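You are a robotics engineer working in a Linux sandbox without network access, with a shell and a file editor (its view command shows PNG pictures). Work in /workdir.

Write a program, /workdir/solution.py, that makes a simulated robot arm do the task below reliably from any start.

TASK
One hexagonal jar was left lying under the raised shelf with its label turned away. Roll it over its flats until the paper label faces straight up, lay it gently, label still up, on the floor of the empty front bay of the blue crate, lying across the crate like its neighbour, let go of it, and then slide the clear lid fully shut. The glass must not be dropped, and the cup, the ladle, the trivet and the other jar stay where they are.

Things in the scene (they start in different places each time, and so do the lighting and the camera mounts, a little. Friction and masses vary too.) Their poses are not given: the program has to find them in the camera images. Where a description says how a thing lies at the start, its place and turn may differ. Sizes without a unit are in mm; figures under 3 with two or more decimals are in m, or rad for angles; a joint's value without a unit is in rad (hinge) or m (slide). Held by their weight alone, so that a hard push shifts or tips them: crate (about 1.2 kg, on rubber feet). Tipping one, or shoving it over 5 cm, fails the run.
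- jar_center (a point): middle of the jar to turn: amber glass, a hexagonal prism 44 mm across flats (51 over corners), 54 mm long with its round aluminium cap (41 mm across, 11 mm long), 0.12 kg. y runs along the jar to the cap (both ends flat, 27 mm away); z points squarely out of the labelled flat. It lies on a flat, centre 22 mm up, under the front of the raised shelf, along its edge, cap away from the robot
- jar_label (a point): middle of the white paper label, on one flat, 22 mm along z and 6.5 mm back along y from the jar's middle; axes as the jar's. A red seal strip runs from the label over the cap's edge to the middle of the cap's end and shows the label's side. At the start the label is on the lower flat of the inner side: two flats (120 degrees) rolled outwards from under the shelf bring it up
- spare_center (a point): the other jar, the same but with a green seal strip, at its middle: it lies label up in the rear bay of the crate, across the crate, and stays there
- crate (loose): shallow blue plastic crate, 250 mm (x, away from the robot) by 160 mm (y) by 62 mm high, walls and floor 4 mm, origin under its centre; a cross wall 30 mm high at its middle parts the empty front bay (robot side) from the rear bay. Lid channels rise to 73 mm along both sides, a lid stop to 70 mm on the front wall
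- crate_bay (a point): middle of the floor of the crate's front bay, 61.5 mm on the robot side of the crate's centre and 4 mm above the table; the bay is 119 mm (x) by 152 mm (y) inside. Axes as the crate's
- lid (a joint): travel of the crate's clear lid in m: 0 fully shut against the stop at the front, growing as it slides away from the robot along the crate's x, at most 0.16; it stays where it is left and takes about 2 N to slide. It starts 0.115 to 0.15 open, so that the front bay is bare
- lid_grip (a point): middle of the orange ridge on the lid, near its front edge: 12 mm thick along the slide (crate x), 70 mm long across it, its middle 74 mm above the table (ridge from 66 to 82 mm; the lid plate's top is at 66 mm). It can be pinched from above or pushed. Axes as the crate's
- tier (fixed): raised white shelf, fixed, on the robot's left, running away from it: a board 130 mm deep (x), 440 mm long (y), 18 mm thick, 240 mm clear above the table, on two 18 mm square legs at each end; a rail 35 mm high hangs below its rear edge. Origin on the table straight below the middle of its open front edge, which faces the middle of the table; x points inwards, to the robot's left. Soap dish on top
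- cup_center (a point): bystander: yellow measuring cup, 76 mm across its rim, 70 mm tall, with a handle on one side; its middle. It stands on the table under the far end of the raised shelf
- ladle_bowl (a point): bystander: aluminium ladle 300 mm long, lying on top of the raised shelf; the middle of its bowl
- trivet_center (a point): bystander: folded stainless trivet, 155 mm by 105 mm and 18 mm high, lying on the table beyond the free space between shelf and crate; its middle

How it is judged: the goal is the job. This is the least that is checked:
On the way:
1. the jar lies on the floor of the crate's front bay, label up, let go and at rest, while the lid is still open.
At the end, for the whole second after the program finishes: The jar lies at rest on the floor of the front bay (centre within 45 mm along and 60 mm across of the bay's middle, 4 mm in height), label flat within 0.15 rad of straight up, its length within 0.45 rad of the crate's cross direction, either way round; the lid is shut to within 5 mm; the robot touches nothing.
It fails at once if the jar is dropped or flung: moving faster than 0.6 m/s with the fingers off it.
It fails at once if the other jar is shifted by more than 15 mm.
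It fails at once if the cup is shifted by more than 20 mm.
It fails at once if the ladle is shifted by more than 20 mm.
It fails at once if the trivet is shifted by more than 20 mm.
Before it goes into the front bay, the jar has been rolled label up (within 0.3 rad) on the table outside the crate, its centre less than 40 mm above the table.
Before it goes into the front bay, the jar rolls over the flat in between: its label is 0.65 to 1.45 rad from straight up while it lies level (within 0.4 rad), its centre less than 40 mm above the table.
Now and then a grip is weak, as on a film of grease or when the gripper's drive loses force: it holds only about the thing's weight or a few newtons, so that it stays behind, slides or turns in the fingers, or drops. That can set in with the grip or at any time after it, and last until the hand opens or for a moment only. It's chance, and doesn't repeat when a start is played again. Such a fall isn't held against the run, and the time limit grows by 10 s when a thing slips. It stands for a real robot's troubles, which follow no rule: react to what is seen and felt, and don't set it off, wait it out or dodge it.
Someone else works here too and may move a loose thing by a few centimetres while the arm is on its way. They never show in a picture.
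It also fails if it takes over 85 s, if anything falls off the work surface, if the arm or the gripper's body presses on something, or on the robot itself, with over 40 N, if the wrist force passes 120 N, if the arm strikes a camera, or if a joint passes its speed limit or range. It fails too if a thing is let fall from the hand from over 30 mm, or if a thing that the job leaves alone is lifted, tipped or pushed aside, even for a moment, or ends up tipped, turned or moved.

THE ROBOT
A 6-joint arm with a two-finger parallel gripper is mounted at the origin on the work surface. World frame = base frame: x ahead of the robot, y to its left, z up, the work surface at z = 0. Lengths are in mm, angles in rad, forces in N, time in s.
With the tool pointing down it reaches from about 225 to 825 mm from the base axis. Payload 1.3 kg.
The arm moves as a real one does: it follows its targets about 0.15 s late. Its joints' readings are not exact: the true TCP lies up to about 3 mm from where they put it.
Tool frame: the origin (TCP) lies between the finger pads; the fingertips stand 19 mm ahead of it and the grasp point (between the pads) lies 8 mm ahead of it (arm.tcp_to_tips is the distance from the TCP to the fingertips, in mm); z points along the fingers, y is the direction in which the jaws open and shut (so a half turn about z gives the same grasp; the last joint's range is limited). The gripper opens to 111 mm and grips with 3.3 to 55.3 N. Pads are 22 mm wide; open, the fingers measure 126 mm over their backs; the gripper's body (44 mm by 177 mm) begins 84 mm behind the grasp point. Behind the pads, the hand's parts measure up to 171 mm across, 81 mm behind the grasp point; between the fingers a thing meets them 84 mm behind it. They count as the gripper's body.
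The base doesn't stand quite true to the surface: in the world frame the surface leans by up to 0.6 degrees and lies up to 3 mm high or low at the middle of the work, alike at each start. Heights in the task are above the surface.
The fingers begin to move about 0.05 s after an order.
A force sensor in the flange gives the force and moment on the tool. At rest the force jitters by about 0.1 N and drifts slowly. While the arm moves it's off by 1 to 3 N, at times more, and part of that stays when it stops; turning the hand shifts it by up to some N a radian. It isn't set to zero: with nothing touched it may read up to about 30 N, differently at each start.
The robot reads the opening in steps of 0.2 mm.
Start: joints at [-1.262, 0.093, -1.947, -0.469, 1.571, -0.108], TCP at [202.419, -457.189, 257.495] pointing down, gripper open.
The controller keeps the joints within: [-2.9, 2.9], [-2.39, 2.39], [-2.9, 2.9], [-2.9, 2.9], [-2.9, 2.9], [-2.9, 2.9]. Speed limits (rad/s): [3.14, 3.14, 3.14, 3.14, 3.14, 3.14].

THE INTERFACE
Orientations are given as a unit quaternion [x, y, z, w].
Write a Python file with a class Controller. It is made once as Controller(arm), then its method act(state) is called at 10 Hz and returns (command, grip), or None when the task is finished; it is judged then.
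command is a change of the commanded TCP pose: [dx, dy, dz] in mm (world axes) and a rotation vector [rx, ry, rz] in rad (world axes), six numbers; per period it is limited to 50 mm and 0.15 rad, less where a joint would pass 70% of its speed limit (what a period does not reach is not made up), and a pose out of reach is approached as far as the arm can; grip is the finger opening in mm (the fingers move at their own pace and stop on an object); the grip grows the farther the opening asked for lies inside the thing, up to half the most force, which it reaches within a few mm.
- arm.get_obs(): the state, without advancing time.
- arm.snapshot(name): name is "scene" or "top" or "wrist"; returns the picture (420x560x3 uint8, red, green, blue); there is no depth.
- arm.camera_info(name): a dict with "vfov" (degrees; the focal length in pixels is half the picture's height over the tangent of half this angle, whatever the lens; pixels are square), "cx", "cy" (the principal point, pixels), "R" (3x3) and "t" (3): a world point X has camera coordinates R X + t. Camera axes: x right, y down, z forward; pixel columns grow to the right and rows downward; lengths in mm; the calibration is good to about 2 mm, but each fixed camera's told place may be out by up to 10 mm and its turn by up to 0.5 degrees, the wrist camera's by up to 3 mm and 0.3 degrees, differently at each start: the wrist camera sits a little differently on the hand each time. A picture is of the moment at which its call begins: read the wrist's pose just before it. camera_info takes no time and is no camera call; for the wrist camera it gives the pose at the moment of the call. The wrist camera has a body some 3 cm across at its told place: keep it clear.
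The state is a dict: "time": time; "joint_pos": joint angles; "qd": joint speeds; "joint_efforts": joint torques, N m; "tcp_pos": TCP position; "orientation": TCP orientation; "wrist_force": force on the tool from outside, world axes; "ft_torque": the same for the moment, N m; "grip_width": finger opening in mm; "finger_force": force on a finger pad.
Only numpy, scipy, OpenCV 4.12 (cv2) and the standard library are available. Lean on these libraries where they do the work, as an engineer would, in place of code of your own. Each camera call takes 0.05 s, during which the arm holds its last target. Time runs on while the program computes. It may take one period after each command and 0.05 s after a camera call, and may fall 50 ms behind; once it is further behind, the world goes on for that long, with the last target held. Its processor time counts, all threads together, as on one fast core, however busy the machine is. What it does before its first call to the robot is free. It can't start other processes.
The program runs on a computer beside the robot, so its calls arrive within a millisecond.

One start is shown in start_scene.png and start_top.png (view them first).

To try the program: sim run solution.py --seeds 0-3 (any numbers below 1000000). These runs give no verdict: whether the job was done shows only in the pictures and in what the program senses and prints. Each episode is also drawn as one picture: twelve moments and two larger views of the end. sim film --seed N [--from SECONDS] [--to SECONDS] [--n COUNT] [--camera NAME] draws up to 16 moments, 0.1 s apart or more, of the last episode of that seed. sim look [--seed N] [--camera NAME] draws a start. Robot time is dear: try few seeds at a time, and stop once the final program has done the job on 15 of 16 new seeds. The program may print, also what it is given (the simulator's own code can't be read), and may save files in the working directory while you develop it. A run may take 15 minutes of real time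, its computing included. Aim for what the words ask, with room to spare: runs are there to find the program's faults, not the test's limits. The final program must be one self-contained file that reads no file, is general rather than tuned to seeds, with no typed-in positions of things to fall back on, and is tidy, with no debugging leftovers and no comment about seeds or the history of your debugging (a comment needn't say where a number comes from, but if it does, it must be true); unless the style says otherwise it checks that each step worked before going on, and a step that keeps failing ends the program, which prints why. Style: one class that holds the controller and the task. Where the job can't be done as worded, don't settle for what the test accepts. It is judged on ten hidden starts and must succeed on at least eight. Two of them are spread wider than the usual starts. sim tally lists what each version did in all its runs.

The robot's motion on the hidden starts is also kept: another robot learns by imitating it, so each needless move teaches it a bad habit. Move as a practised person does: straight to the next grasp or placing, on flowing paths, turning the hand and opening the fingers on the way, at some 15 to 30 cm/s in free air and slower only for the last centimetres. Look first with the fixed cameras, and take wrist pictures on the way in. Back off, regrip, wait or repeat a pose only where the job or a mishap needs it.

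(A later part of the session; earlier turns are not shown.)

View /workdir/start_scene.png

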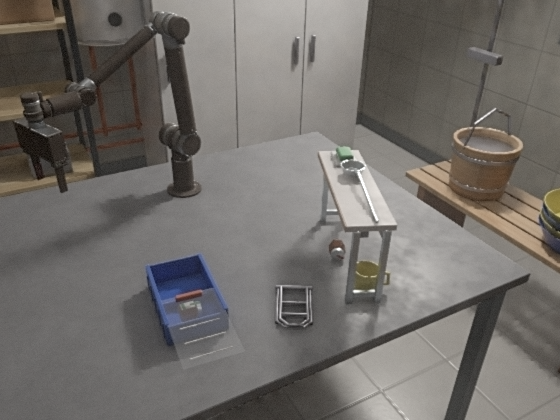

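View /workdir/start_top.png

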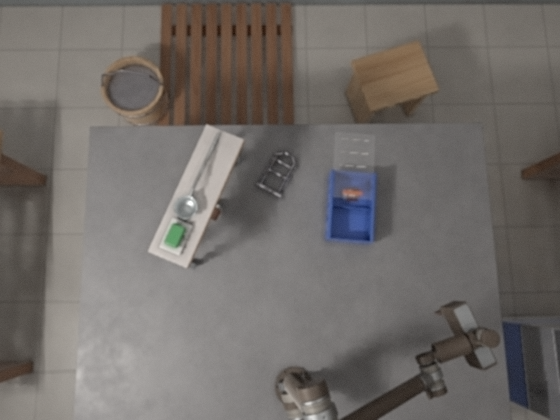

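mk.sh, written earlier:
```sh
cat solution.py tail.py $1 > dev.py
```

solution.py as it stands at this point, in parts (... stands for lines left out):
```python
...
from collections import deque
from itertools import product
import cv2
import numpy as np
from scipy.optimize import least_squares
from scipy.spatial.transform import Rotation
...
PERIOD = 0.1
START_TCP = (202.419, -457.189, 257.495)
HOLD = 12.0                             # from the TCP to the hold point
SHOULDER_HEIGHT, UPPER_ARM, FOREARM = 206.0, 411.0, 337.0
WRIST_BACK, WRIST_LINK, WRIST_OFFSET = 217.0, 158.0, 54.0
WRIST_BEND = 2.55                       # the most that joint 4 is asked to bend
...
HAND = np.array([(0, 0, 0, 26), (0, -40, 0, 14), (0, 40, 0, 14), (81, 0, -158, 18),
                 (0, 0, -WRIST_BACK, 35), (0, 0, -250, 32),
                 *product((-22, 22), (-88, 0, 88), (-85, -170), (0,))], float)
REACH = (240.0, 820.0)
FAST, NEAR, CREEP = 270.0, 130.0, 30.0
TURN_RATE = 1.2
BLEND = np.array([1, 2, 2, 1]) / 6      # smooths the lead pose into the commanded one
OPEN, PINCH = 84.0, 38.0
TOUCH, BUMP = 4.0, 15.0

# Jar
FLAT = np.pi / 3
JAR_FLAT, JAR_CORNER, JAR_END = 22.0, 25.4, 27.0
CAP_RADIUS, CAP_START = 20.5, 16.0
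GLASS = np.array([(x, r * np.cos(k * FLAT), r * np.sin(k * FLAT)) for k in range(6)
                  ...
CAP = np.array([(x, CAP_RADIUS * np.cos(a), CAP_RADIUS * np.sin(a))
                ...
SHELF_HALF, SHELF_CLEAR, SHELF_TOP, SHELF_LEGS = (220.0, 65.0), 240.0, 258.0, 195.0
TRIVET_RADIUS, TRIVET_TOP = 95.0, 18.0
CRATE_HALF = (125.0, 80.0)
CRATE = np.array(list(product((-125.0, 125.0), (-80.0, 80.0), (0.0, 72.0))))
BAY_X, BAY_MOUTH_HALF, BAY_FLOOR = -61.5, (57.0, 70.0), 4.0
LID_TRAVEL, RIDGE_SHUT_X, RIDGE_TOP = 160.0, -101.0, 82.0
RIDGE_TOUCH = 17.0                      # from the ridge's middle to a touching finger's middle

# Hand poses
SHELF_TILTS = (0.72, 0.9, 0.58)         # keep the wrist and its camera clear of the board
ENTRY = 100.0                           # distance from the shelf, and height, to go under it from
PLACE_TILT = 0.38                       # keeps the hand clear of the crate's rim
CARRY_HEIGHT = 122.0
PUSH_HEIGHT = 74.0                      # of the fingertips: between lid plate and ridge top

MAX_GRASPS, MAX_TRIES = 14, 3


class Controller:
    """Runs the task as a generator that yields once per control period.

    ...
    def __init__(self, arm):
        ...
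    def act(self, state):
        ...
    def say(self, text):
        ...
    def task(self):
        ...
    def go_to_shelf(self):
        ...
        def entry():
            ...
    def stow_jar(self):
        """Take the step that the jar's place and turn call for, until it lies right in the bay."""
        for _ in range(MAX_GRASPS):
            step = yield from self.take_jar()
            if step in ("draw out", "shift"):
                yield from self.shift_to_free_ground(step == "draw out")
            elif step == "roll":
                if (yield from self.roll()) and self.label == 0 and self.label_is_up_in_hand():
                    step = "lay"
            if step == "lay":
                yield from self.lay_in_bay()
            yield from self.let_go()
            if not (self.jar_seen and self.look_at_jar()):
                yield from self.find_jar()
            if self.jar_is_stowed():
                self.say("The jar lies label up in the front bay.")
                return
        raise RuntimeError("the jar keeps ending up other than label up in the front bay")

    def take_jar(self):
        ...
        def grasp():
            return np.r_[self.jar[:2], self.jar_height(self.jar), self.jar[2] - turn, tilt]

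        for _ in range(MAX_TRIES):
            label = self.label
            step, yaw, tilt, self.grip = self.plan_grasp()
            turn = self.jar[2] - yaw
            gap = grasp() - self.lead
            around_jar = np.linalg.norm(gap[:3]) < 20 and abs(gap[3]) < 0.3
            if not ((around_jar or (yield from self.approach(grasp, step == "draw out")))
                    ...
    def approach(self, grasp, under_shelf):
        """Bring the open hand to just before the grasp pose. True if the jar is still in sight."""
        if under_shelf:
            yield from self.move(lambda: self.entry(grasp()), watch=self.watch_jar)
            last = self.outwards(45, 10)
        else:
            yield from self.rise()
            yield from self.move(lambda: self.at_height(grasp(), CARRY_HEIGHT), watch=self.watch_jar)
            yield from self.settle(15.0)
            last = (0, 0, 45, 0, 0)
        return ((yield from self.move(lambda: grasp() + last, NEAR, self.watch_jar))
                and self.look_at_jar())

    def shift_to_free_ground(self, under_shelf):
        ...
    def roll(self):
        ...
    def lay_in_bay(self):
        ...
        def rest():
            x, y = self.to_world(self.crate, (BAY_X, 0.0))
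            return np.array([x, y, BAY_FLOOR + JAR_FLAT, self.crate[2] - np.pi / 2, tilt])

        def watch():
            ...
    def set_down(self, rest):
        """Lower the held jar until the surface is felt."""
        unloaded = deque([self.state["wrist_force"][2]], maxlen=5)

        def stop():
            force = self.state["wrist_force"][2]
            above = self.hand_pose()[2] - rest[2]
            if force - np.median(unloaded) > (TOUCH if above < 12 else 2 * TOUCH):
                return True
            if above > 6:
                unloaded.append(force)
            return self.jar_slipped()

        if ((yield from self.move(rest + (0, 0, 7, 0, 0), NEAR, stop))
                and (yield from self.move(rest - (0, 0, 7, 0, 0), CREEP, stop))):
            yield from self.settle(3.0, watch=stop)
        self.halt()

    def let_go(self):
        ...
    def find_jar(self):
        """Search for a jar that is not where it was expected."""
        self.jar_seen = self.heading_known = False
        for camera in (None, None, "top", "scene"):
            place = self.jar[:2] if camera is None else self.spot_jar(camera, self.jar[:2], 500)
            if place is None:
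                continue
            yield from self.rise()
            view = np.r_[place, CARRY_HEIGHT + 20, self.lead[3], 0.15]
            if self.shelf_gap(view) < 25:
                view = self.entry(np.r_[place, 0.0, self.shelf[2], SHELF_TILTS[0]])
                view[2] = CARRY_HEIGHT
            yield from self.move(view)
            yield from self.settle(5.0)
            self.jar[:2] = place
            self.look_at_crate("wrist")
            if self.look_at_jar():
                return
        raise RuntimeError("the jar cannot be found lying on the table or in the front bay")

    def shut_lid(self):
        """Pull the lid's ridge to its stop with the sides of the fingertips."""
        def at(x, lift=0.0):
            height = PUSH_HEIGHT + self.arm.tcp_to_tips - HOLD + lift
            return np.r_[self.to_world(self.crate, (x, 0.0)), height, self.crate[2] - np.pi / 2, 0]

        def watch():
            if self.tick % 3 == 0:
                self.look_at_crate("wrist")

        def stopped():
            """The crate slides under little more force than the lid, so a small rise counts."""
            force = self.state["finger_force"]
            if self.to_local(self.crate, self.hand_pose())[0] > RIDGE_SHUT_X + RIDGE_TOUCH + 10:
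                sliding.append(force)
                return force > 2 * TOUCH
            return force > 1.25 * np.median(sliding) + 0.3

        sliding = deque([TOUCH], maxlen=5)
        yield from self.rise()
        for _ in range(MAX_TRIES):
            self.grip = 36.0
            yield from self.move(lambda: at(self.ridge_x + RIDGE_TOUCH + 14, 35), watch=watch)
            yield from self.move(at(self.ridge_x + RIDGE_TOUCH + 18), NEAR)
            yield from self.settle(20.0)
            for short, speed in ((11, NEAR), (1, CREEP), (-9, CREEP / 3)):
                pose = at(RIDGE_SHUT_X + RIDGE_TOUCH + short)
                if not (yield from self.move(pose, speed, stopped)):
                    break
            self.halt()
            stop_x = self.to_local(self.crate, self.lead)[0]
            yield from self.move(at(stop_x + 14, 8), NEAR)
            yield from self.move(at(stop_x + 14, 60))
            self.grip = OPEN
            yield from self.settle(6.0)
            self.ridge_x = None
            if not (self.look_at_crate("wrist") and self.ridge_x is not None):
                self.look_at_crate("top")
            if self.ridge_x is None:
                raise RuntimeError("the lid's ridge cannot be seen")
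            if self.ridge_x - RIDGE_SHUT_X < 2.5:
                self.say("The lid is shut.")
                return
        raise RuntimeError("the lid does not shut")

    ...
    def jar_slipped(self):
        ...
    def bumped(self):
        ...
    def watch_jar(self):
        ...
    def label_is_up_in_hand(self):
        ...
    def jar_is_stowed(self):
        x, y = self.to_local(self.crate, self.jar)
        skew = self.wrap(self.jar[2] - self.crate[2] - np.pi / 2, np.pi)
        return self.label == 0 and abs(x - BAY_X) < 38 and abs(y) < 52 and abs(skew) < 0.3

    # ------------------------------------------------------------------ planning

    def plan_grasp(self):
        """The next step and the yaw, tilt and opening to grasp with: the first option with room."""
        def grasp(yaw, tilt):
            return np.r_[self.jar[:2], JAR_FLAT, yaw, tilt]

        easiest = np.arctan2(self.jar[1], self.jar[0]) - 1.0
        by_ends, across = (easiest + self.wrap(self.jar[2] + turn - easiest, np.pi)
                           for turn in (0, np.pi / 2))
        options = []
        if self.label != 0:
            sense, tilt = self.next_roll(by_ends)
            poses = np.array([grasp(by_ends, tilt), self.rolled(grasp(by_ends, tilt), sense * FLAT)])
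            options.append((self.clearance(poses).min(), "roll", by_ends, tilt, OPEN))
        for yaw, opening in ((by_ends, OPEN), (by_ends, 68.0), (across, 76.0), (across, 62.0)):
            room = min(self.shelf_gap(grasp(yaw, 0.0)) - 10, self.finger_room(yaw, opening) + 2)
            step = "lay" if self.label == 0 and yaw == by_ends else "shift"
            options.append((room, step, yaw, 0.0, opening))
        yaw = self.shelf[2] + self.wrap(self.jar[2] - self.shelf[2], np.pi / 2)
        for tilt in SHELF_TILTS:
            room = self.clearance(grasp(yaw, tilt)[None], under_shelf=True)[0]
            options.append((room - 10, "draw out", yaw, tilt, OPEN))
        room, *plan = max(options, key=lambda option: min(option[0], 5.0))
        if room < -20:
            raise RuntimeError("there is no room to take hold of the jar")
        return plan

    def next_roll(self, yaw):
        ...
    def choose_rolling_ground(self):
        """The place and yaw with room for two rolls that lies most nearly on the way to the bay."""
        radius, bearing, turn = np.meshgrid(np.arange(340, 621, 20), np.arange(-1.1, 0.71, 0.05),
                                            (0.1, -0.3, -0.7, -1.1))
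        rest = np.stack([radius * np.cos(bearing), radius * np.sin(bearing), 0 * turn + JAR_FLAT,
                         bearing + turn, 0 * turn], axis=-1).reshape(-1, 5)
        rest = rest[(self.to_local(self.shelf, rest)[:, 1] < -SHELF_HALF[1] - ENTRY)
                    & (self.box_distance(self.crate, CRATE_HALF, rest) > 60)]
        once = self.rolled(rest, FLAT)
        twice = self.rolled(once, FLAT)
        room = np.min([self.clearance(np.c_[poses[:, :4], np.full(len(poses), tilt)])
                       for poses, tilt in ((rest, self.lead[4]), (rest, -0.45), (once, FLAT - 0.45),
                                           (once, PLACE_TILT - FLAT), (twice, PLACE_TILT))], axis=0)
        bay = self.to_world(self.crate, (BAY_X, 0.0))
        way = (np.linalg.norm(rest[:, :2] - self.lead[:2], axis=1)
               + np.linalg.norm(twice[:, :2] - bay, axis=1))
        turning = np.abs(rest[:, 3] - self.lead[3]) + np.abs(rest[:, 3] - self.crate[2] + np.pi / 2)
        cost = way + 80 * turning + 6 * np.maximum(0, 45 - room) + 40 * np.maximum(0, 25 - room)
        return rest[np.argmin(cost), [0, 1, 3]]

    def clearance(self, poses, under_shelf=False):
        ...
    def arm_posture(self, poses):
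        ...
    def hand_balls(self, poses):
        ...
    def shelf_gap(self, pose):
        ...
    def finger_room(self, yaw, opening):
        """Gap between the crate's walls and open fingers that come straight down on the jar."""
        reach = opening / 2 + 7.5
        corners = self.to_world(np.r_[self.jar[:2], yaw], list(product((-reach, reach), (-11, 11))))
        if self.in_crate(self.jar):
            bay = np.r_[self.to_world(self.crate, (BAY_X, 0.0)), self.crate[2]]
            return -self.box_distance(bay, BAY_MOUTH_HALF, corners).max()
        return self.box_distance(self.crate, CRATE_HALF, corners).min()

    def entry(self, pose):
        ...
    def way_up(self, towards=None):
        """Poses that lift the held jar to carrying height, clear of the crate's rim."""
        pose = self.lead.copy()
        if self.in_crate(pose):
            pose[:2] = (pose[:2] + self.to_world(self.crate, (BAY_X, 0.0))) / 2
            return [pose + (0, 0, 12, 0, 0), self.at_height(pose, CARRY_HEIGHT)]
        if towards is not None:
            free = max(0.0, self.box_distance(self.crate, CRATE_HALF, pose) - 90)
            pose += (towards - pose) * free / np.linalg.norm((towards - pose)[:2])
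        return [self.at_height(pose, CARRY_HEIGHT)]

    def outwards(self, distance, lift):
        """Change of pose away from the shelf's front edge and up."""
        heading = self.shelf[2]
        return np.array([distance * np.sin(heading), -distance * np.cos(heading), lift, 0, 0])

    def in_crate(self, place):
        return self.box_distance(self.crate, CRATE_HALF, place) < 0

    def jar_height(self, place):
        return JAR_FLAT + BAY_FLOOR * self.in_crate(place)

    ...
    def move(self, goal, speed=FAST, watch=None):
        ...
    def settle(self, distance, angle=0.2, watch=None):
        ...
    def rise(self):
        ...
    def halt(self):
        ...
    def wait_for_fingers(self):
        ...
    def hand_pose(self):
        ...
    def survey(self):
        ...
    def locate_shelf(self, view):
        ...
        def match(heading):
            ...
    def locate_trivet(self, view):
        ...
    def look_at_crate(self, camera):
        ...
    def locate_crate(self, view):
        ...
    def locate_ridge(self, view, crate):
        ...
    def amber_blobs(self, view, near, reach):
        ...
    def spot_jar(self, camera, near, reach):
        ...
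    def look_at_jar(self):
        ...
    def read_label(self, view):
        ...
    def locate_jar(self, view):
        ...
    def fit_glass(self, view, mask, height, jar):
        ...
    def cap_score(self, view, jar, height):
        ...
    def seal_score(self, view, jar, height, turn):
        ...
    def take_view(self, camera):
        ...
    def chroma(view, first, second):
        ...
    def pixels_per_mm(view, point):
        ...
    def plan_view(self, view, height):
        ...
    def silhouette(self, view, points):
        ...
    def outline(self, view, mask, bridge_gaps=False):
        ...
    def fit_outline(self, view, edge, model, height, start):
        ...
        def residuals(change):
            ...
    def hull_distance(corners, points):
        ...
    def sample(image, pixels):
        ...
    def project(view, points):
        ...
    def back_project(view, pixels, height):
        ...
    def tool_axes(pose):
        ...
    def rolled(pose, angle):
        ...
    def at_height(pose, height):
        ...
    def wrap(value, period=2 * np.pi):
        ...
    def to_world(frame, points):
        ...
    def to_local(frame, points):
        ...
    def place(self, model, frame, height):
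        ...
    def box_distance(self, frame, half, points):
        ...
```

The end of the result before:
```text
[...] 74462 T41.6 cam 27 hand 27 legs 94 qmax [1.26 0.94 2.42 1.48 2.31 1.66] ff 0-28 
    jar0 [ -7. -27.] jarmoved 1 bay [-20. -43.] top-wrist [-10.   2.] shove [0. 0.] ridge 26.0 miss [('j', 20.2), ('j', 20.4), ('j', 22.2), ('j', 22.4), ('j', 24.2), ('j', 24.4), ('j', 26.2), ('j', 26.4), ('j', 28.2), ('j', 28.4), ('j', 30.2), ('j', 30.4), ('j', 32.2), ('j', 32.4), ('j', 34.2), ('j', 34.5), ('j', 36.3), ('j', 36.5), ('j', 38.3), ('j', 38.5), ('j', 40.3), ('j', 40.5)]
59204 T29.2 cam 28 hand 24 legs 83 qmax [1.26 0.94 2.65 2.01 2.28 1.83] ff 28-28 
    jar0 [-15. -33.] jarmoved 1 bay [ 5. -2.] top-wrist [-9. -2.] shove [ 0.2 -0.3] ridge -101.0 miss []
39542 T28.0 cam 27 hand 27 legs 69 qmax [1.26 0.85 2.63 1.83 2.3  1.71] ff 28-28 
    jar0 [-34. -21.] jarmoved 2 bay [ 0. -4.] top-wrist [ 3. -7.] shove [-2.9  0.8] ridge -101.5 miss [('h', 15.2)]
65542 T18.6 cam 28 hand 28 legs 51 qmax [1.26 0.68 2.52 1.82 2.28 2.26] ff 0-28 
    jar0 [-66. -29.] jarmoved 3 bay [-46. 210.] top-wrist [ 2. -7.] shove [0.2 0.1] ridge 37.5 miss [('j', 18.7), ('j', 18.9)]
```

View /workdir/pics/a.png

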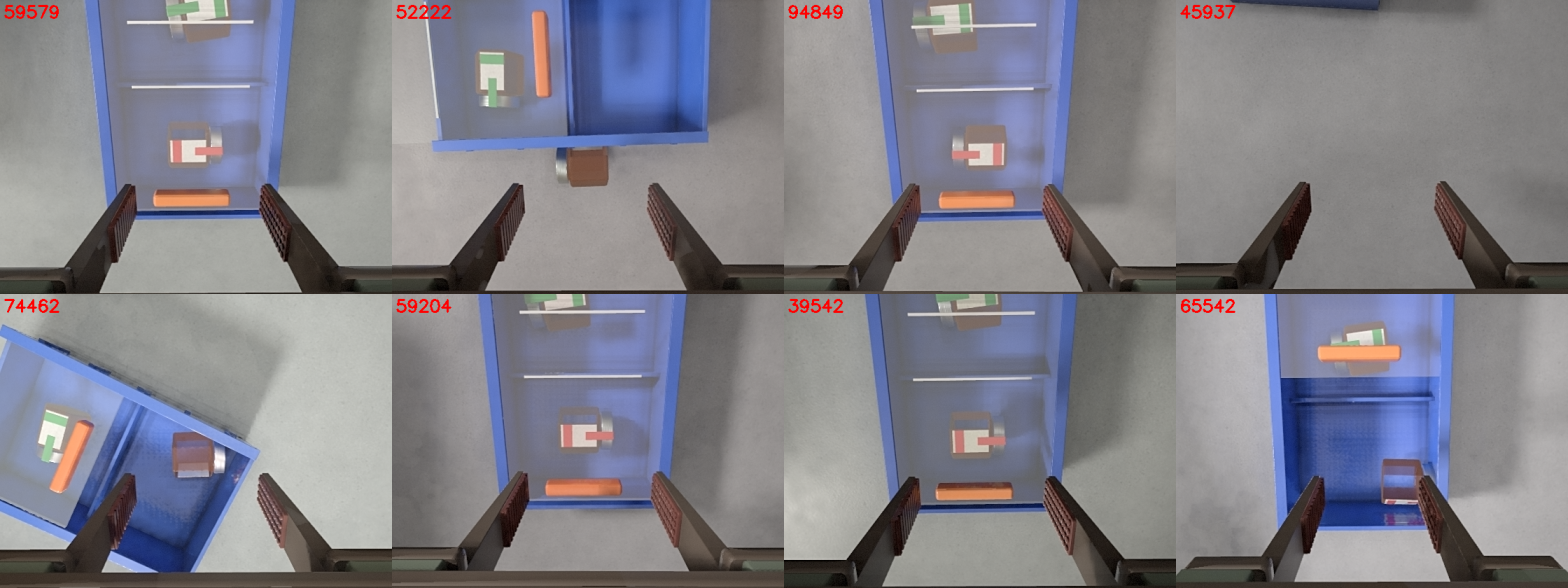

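```bash
cd /workdir; for t in 52222 45937 74462 65542 59204 94849; do cp data/run_$t.pkl data/run_f$t.pkl; done; i=0; for a in "f52222 p 17 22" "f45937 p 17 30" "f74462 p 18 20.5" "f65542 p 17 30" "f59204 p 11 15"; do python3 show.py $a >/dev/null; cp pics/a.png pics/t$i.png; i=$((i+1)); done; python3 -c "
import cv2,numpy as np
cv2.imwrite('pics/a.png',np.vstack([cv2.imread(f'pics/t{i}.png') for i in range(5)]))"; grep drawn out.txt | tail -1
```

View /workdir/pics/a.png

```text
seed 7 drawn, picture: /workdir/pics/film_35_7.png
```

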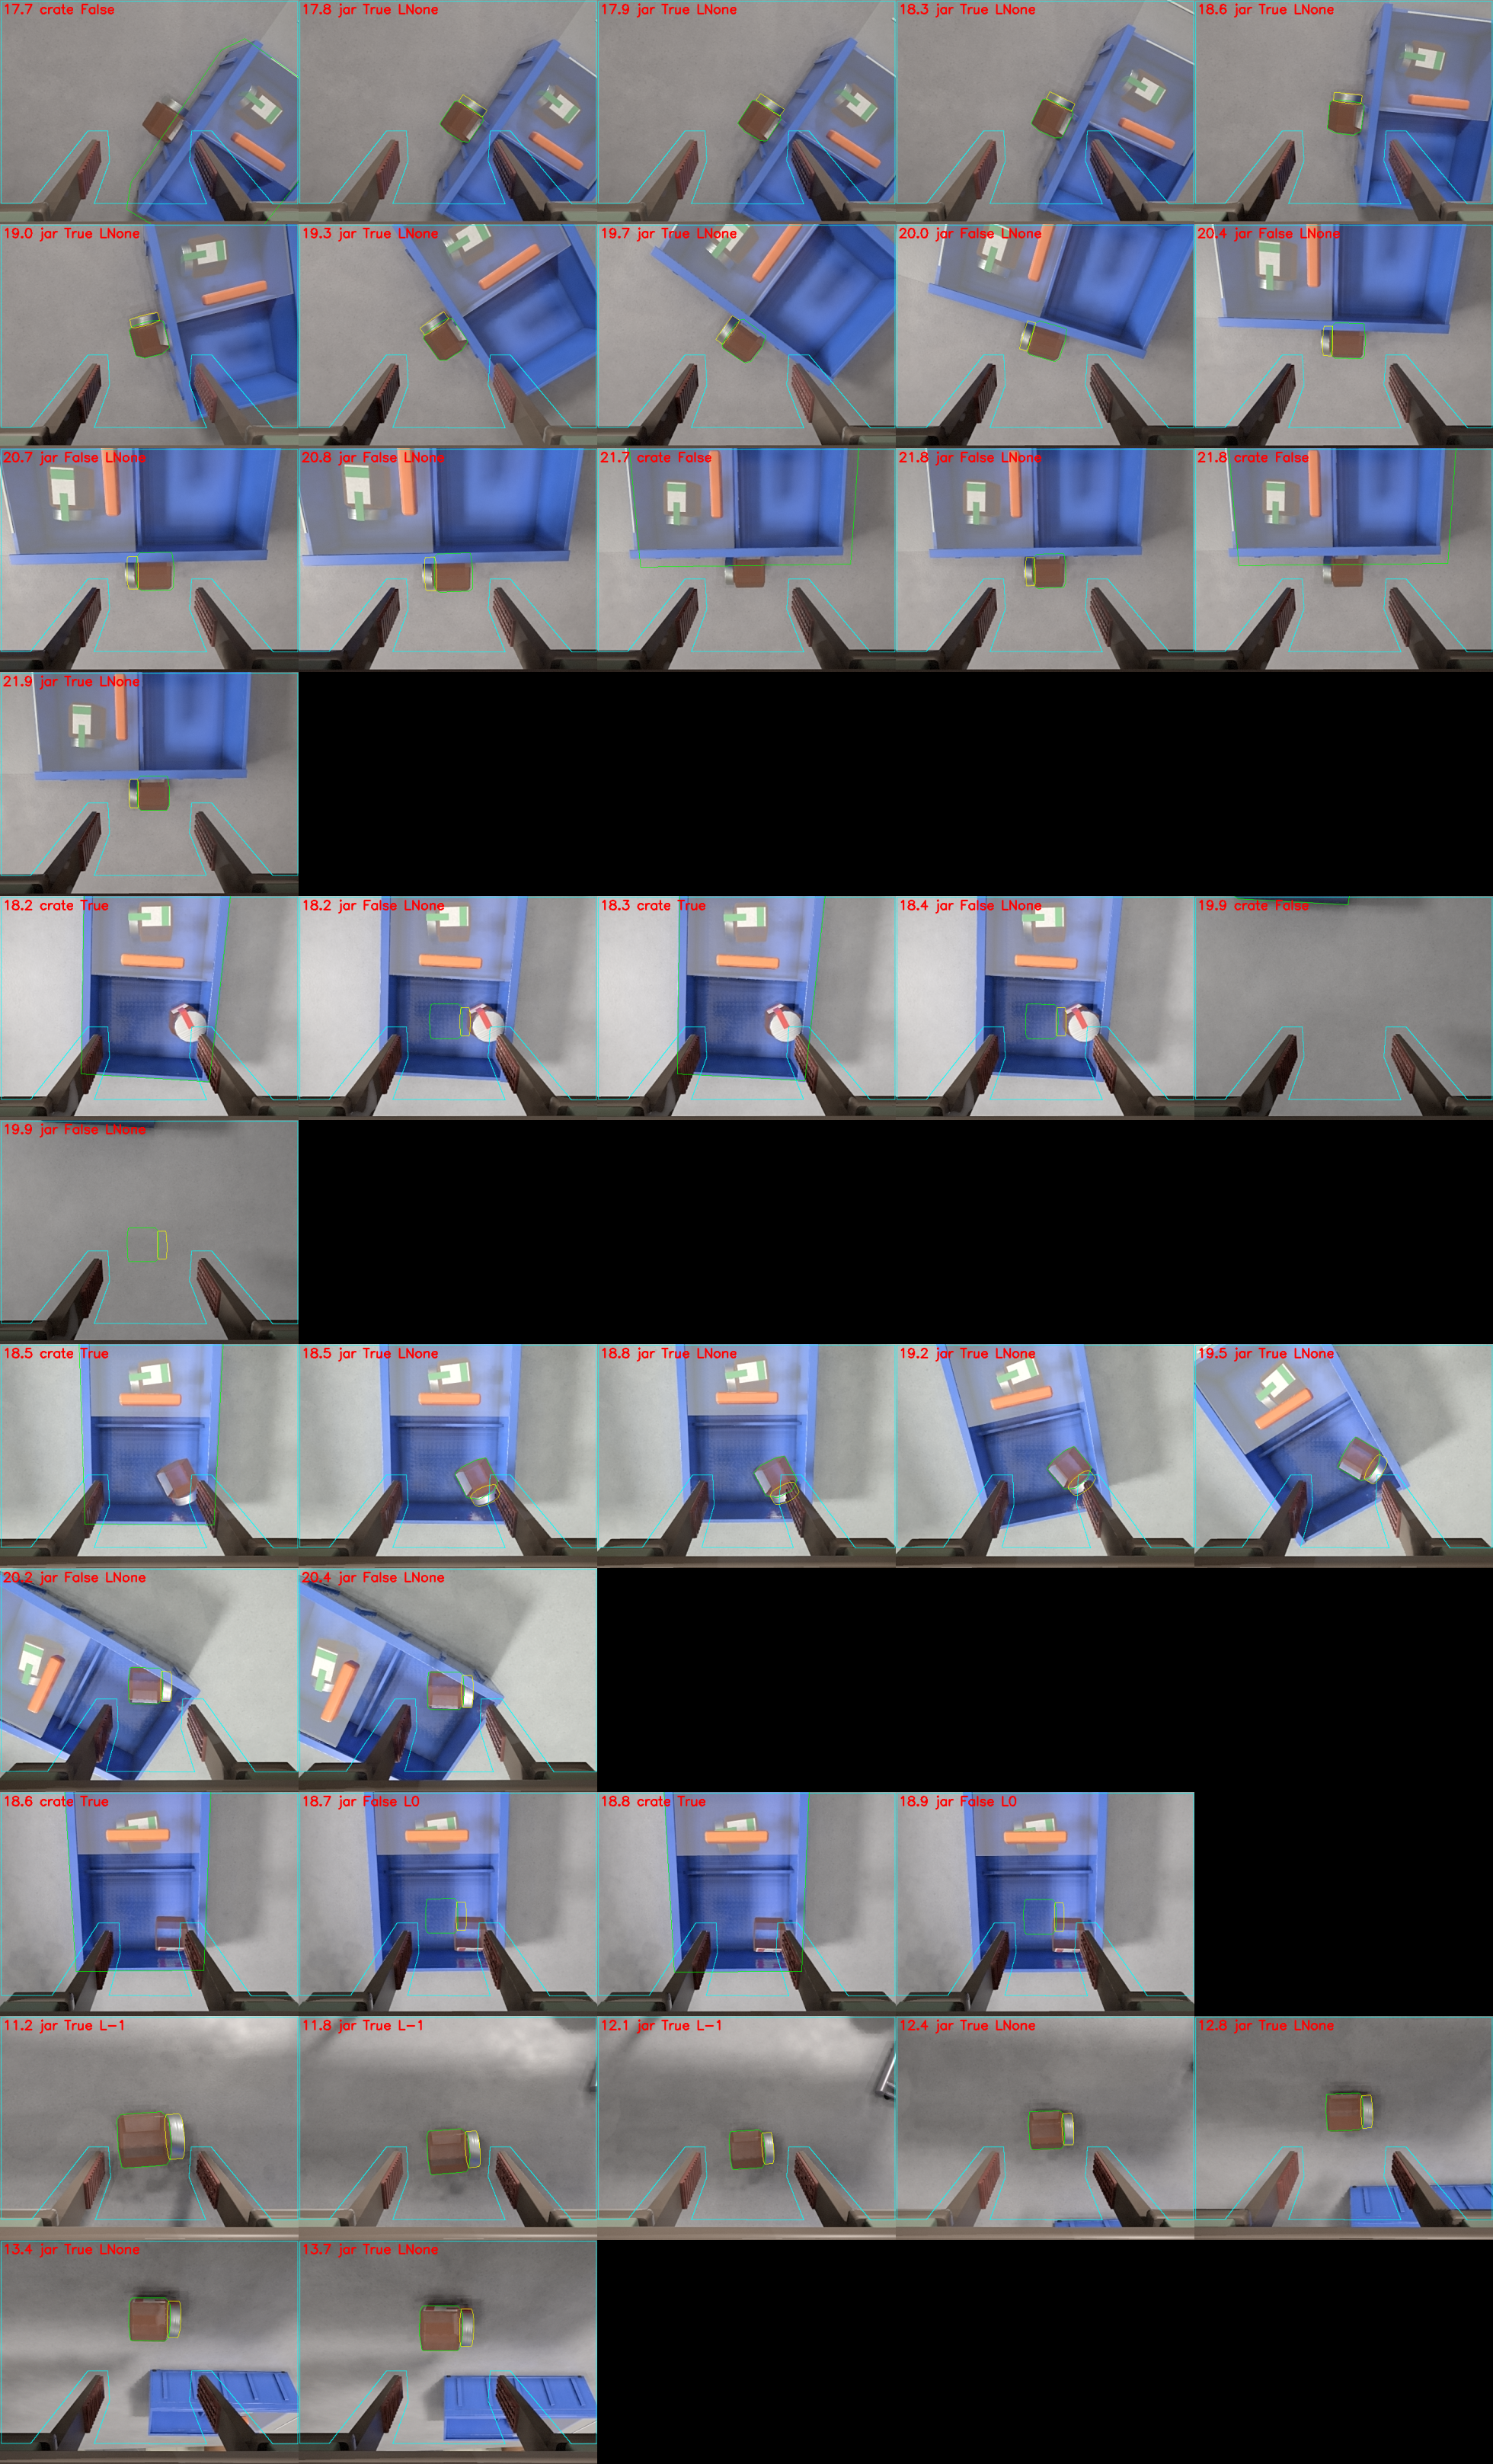

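```bash
cd /workdir; python3 - <<'E'
s=open('solution.py').read()
def rep(a,b):
    global s
    assert a in s,a
    s=s.replace(a,b)
def swap(a,b,new):
    global s
    i=s.index(a); j=s.index(b,i); s=s[:i]+new+s[j:]
swap('''        for camera in (None, None, "top", "scene"):''',"    def shut_lid",'''        last = self.jar[:2].copy()
        self.grip = WIDE
        for hint in ("last", "wrist", "bay", "top", "scene"):
            known = {"last": last, "bay": self.bay()[:2]}
            place = known[hint] if hint in known else self.spot_jar(hint, last, 400)
            if place is None:
                continue
            yield from self.rise()
            behind = self.to_world(np.r_[place, self.lead[3]], (0.0, -VIEW_BACK))
            view = np.r_[behind, CARRY_HEIGHT + 10, self.lead[3], VIEW_TILT]
            if self.shelf_gap(view) < 25:
                view = self.entry(np.r_[place, 0.0, self.shelf[2], SHELF_TILTS[0]])
            yield from self.move(self.at_height(view, CARRY_HEIGHT + 10))
            yield from self.settle(5.0)
            self.jar[:2] = place
            self.look_at_crate("wrist")
            if self.look_at_jar():
                return
        raise RuntimeError("the jar is not to be seen lying on the table or in the front bay")

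    def drag_from_walls(self):
        """Draw a jar that leaves no room for the fingers to the bay's middle, by its top."""
        top = np.r_[self.jar[:2], BAY_FLOOR + 2 * JAR_FLAT + self.arm.tcp_to_tips - HOLD,
                    self.lead[3], 0.0]
        yield from self.rise()
        yield from self.move(self.at_height(top, CARRY_HEIGHT))
        yield from self.set_down(top)
        self.jar[:2] += 0.6 * (self.bay()[:2] - self.jar[:2])
        yield from self.move(self.lead - (0, 0, 2, 0, 0), CREEP)
        yield from self.move(np.r_[self.jar[:2], self.lead[2:]], 2 * CREEP)
        yield from self.settle(4.0)
        self.jar_seen = False
        yield from self.rise()

''')
rep("OPEN, PINCH = 84.0, 38.0","WIDE, OPEN, PINCH = 111.0, 84.0, 38.0")
rep("CARRY_HEIGHT = 122.0\n","CARRY_HEIGHT = 122.0\nVIEW_BACK, VIEW_TILT = 45.0, 0.29       # the wrist camera then looks straight down on a place\n")
rep('''            turn = self.jar[2] - yaw
            gap = grasp() - self.lead
            around_jar = np.linalg.norm(gap[:3]) < 20 and abs(gap[3]) < 0.3
''','''            if step == "drag":
                return step
            turn = self.jar[2] - yaw
            along, across = self.to_local(self.lead[[0, 1, 3]], self.jar)
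            around_jar = (abs(along) < 10 and abs(across) < 35 and abs(yaw - self.lead[3]) < 0.3
                          and self.lead[2] < 2 * JAR_FLAT)
''')
rep('''            elif step == "roll":''','''            elif step == "drag":
                yield from self.drag_from_walls()
            elif step == "roll":''')
rep('''        return ((yield from self.move(lambda: grasp() + last, NEAR, self.watch_jar))
                and self.look_at_jar())
''','''        behind_wall = self.box_distance(self.crate, CRATE_HALF, self.jar) < 50
        return ((yield from self.move(lambda: grasp() + last, NEAR, self.watch_jar))
                and (self.look_at_jar() or behind_wall))
''')
rep("True if the jar is still in sight.","False if the jar has gone.")
rep('''                unloaded.append(force)
            return self.jar_slipped()
''','''                unloaded.append(force)
            return self.held_turn is not None and self.jar_slipped()
''')
rep("Lower the held jar until the surface is felt.","Lower the hand until it, or the jar in it, touches.")
rep("easiest = np.arctan2(self.jar[1], self.jar[0]) - 1.0","bearing = np.arctan2(self.jar[1], self.jar[0])\n        easiest = np.clip(self.lead[3], bearing - 1.2, bearing - 0.75)")
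rep('''        if room < -20:
''','''        if room < 2 and self.in_crate(self.jar):
            return "drag", self.lead[3], 0.0, 0.0
        if room < -20:
''')
rep('''            x, y = self.to_world(self.crate, (BAY_X, 0.0))
            return np.array([x, y, BAY_FLOOR + JAR_FLAT, self.crate[2] - np.pi / 2, tilt])
''','''            return np.r_[self.bay()[:2], BAY_FLOOR + JAR_FLAT, self.crate[2] - np.pi / 2, tilt]
''')
rep('''        bay = self.to_world(self.crate, (BAY_X, 0.0))
        way''','''        way''')
rep("twice[:, :2] - bay,","twice[:, :2] - self.bay()[:2],")
rep('''            bay = np.r_[self.to_world(self.crate, (BAY_X, 0.0)), self.crate[2]]
            return -self.box_distance(bay, BAY''','''            return -self.box_distance(self.bay(), BAY''')
rep("(pose[:2] + self.to_world(self.crate, (BAY_X, 0.0))) / 2","(pose[:2] + self.bay()[:2]) / 2")
rep('''        x, y = self.to_local(self.crate, self.jar)
''','''        x, y = self.to_local(self.bay(), self.jar)
''')
rep("abs(x - BAY_X) < 38","abs(x) < 38")
rep("    def in_crate(",'''    def bay(self):
        return np.r_[self.to_world(self.crate, (BAY_X, 0.0)), self.crate[2]]

    def in_crate(''')
open('solution.py','w').write(s)
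E
sed -i "s/^FAULTS=.*/FAULTS={52222:'lift',45937:'rim',74462:'hover',65542:'desc',94849:'desc',59579:'hover'}/" fault.py
sh mk.sh fault.py; sim run dev.py --seeds 0,1,2,4,7 | tee out.txt | grep -v -e drawn; python3 audit.py $(grep tag out.txt | awk '{print $2}')
```

View /workdir/pics/a.png

```text
seed 0: ran (58.14 s, 0.09 s of it while the program computed)
  peaks (forces smoothed over 0.04 s; joint_speed as a share of its limit): {'wrist_N': 15.34, 'joint_speed': 0.45}
  printed:
    tag 59579
      2.9 s  plan draw out [-0.19  0.72 84.  ] jar [537.54 279.29  -0.19] label -2
      7.4 s  plan roll [-0.22 -0.45 84.  ] jar [442.02  47.12  -0.22] label -2
     11.1 s  plan roll [-0.23 -0.67 84.  ] jar [438.74  15.04  -0.23] label -1
     16.3 s  FAULT hover at [ 447.57 -169.26  119.8    -1.31    0.37]
     16.8 s  The jar is not in the fingers.
     18.0 s  plan drag [-1.51  0.    0.  ] jar [ 422.2  -242.83   -1.5 ] label None
     22.6 s  plan shift [-1.52  0.   84.  ] jar [ 438.79 -215.52   -1.52] label 1
     27.9 s  plan roll [-1.49  0.75 84.  ] jar [ 406.75 -418.81   -1.49] label 1
     31.1 s  plan roll [-1.44 -0.45 84.  ] jar [ 430.76 -413.05   -1.44] label None
     33.9 s  plan roll [-1.45 -0.45 84.  ] jar [ 400.29 -423.35   -1.45] label None
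     37.6 s  plan roll [-1.46 -0.45 84.  ] jar [ 367.78 -433.98   -1.46] label None
     41.5 s  plan roll [-1.47 -0.45 84.  ] jar [ 336.81 -442.06   -1.47] label None
     45.3 s  plan roll [-1.5  -0.67 84.  ] jar [ 303.49 -451.37   -1.5 ] label -1
     52.3 s  The jar lies label up in the front bay.
     56.8 s  The lid is shut.
seed 1: ran (41.76 s, 0.11 s of it while the program computed)
  peaks (forces smoothed over 0.04 s; joint_speed as a share of its limit): {'wrist_N': 8.99, 'joint_speed': 0.54}
  printed:
    tag 52222
      3.4 s  plan draw out [ 0.21  0.72 84.  ] jar [556.41 343.25   0.21] label -2
      8.3 s  plan roll [-0.15 -0.45 84.  ] jar [511.21 -99.22  -0.15] label -2
     11.9 s  plan roll [-0.16 -0.67 84.  ] jar [ 503.52 -130.11   -0.16] label -1
     16.1 s  FAULT lift at [ 497.39 -175.24   70.63   -0.28    0.38]
     16.6 s  The jar is not in the fingers.
     17.6 s  plan shift [-2.31  0.   62.  ] jar [ 531.64 -258.48   -0.74] label 1
     23.8 s  plan shift [-2.97  0.   84.  ] jar [ 499.74 -151.85    0.17] label 1
     30.0 s  plan roll [-1.42 -0.67 84.  ] jar [ 500.26 -151.83    1.72] label 1
     36.2 s  The jar lies label up in the front bay.
     40.4 s  The lid is shut.
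seed 2: ran (45.58 s, 0.13 s of it while the program computed)
  peaks (forces smoothed over 0.04 s; joint_speed as a share of its limit): {'wrist_N': 14.64, 'joint_speed': 0.41}
  printed:
    tag 94849
      3.2 s  plan draw out [-0.06  0.72 84.  ] jar [535.36 329.77  -0.06] label -2
      8.0 s  plan roll [-0.23 -0.45 84.  ] jar [501.01  55.63  -0.23] label -2
     11.7 s  plan roll [-0.24 -0.67 84.  ] jar [503.64  43.7   -0.24] label -1
     13.0 s  plan roll [-0.24 -0.45 84.  ] jar [503.64  43.7   -0.24] label -2
     15.8 s  plan roll [-0.33 -0.67 84.  ] jar [500.45  10.6   -0.33] label -1
     21.5 s  FAULT desc at [ 455.71 -259.66   97.42   -1.46    0.38]
     22.0 s  The jar is not in the fingers.
     23.2 s  plan shift [-0.38  0.   62.  ] jar [ 445.04 -297.53   -1.95] label 0
     26.6 s  The jar is not in the fingers.
     28.0 s  plan shift [-0.39  0.   62.  ] jar [ 440.58 -287.07   -1.96] label 0
     33.1 s  plan lay [-2.27  0.   84.  ] jar [ 237.   -248.07   -2.27] label 0
     40.1 s  The jar lies label up in the front bay.
     44.2 s  The lid is shut.
seed 4: ran (43.73 s, 0.12 s of it while the program computed)
  peaks (forces smoothed over 0.04 s; joint_speed as a share of its limit): {'wrist_N': 13.34, 'joint_speed': 0.47}
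  printed:
    tag 74462
      3.2 s  plan draw out [-0.13  0.72 84.  ] jar [660.86 263.04  -0.13] label -2
      8.0 s  plan roll [-0.36 -0.45 84.  ] jar [563.98 -21.52  -0.36] label -2
     11.7 s  plan roll [-0.38 -0.67 84.  ] jar [557.03 -50.41  -0.38] label -1
     16.8 s  FAULT hover at [ 495.37 -225.64  124.49   -1.41    0.38]
     17.4 s  The jar is not in the fingers.
     18.6 s  plan drag [-1.69  0.    0.  ] jar [ 457.28 -299.92    0.08] label 1
     23.2 s  plan shift [-1.49  0.   76.  ] jar [ 473.39 -283.52    0.09] label 1
     28.5 s  plan roll [-3.18 -0.67 84.  ] jar [ 387.81 -487.9    -0.04] label 1
     37.7 s  The jar lies label up in the front bay.
     42.4 s  The lid is shut.
seed 7: ran (28.3 s, 0.1 s of it while the program computed)
  peaks (forces smoothed over 0.04 s; joint_speed as a share of its limit): {'wrist_N': 12.34, 'joint_speed': 0.43}
  printed:
    tag 65542
      2.8 s  plan draw out [ 0.17  0.72 84.  ] jar [375.15 200.09   0.17] label -2
      7.2 s  plan roll [-0.09 -0.45 84.  ] jar [396.39 -58.41  -0.09] label -2
     10.9 s  plan roll [-0.09 -0.67 84.  ] jar [391.88 -65.48  -0.09] label -1
     12.3 s  plan roll [-0.09 -0.45 84.  ] jar [391.88 -65.48  -0.09] label -2
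     15.1 s  plan roll [-0.1  -0.67 84.  ] jar [386.1  -94.61  -0.1 ] label -1
     20.9 s  FAULT desc at [ 390.02 -308.06   96.01   -1.74    0.38]
     21.4 s  The jar is not in the fingers.
     22.6 s  The jar lies label up in the front bay.
     26.9 s  The lid is shut.
5 run
59579 T56.8 cam 27 hand 27 legs 43 qmax [1.29 0.87 2.66 1.87 2.29 1.78] ff 0-28 
    jar0 [-70. -27.] jarmoved 3 bay [-2. -2.] top-wrist [-1. -4.] shove [-2.5 -0. ] ridge -101.5 miss [('h', 30.7)]
52222 T40.4 cam 32 hand 32 legs 88 qmax [1.26 0.84 2.5  1.86 2.29 2.15] ff 0-28 
    jar0 [-18. -44.] jarmoved 2 bay [ 1. -0.] top-wrist [-9.  9.] shove [-2.4  0.4] ridge -100.5 miss [('c', 17.6)]
94849 T44.2 cam 29 hand 29 legs 42 qmax [1.26 0.87 2.7  1.7  2.31 2.06] ff 3-28 
    jar0 [-58. -34.] jarmoved 1 bay [ 2. -4.] top-wrist [10. -3.] shove [-1.3 -0.4] ridge -101.5 miss []
74462 T42.4 cam 27 hand 27 legs 94 qmax [1.26 0.94 2.42 1.75 2.31 1.66] ff 0-28 
    jar0 [ -7. -27.] jarmoved 1 bay [ 2. -0.] top-wrist [-12.   2.] shove [-1.7  0.3] ridge -102.0 miss []
65542 T26.9 cam 28 hand 28 legs 51 qmax [1.26 0.68 2.53 1.82 2.28 2.26] ff 0-28 
    jar0 [-66. -29.] jarmoved 3 bay [-24. -46.] top-wrist [ 2. -7.] shove [-1.5 -0.7] ridge -102.0 miss []
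```

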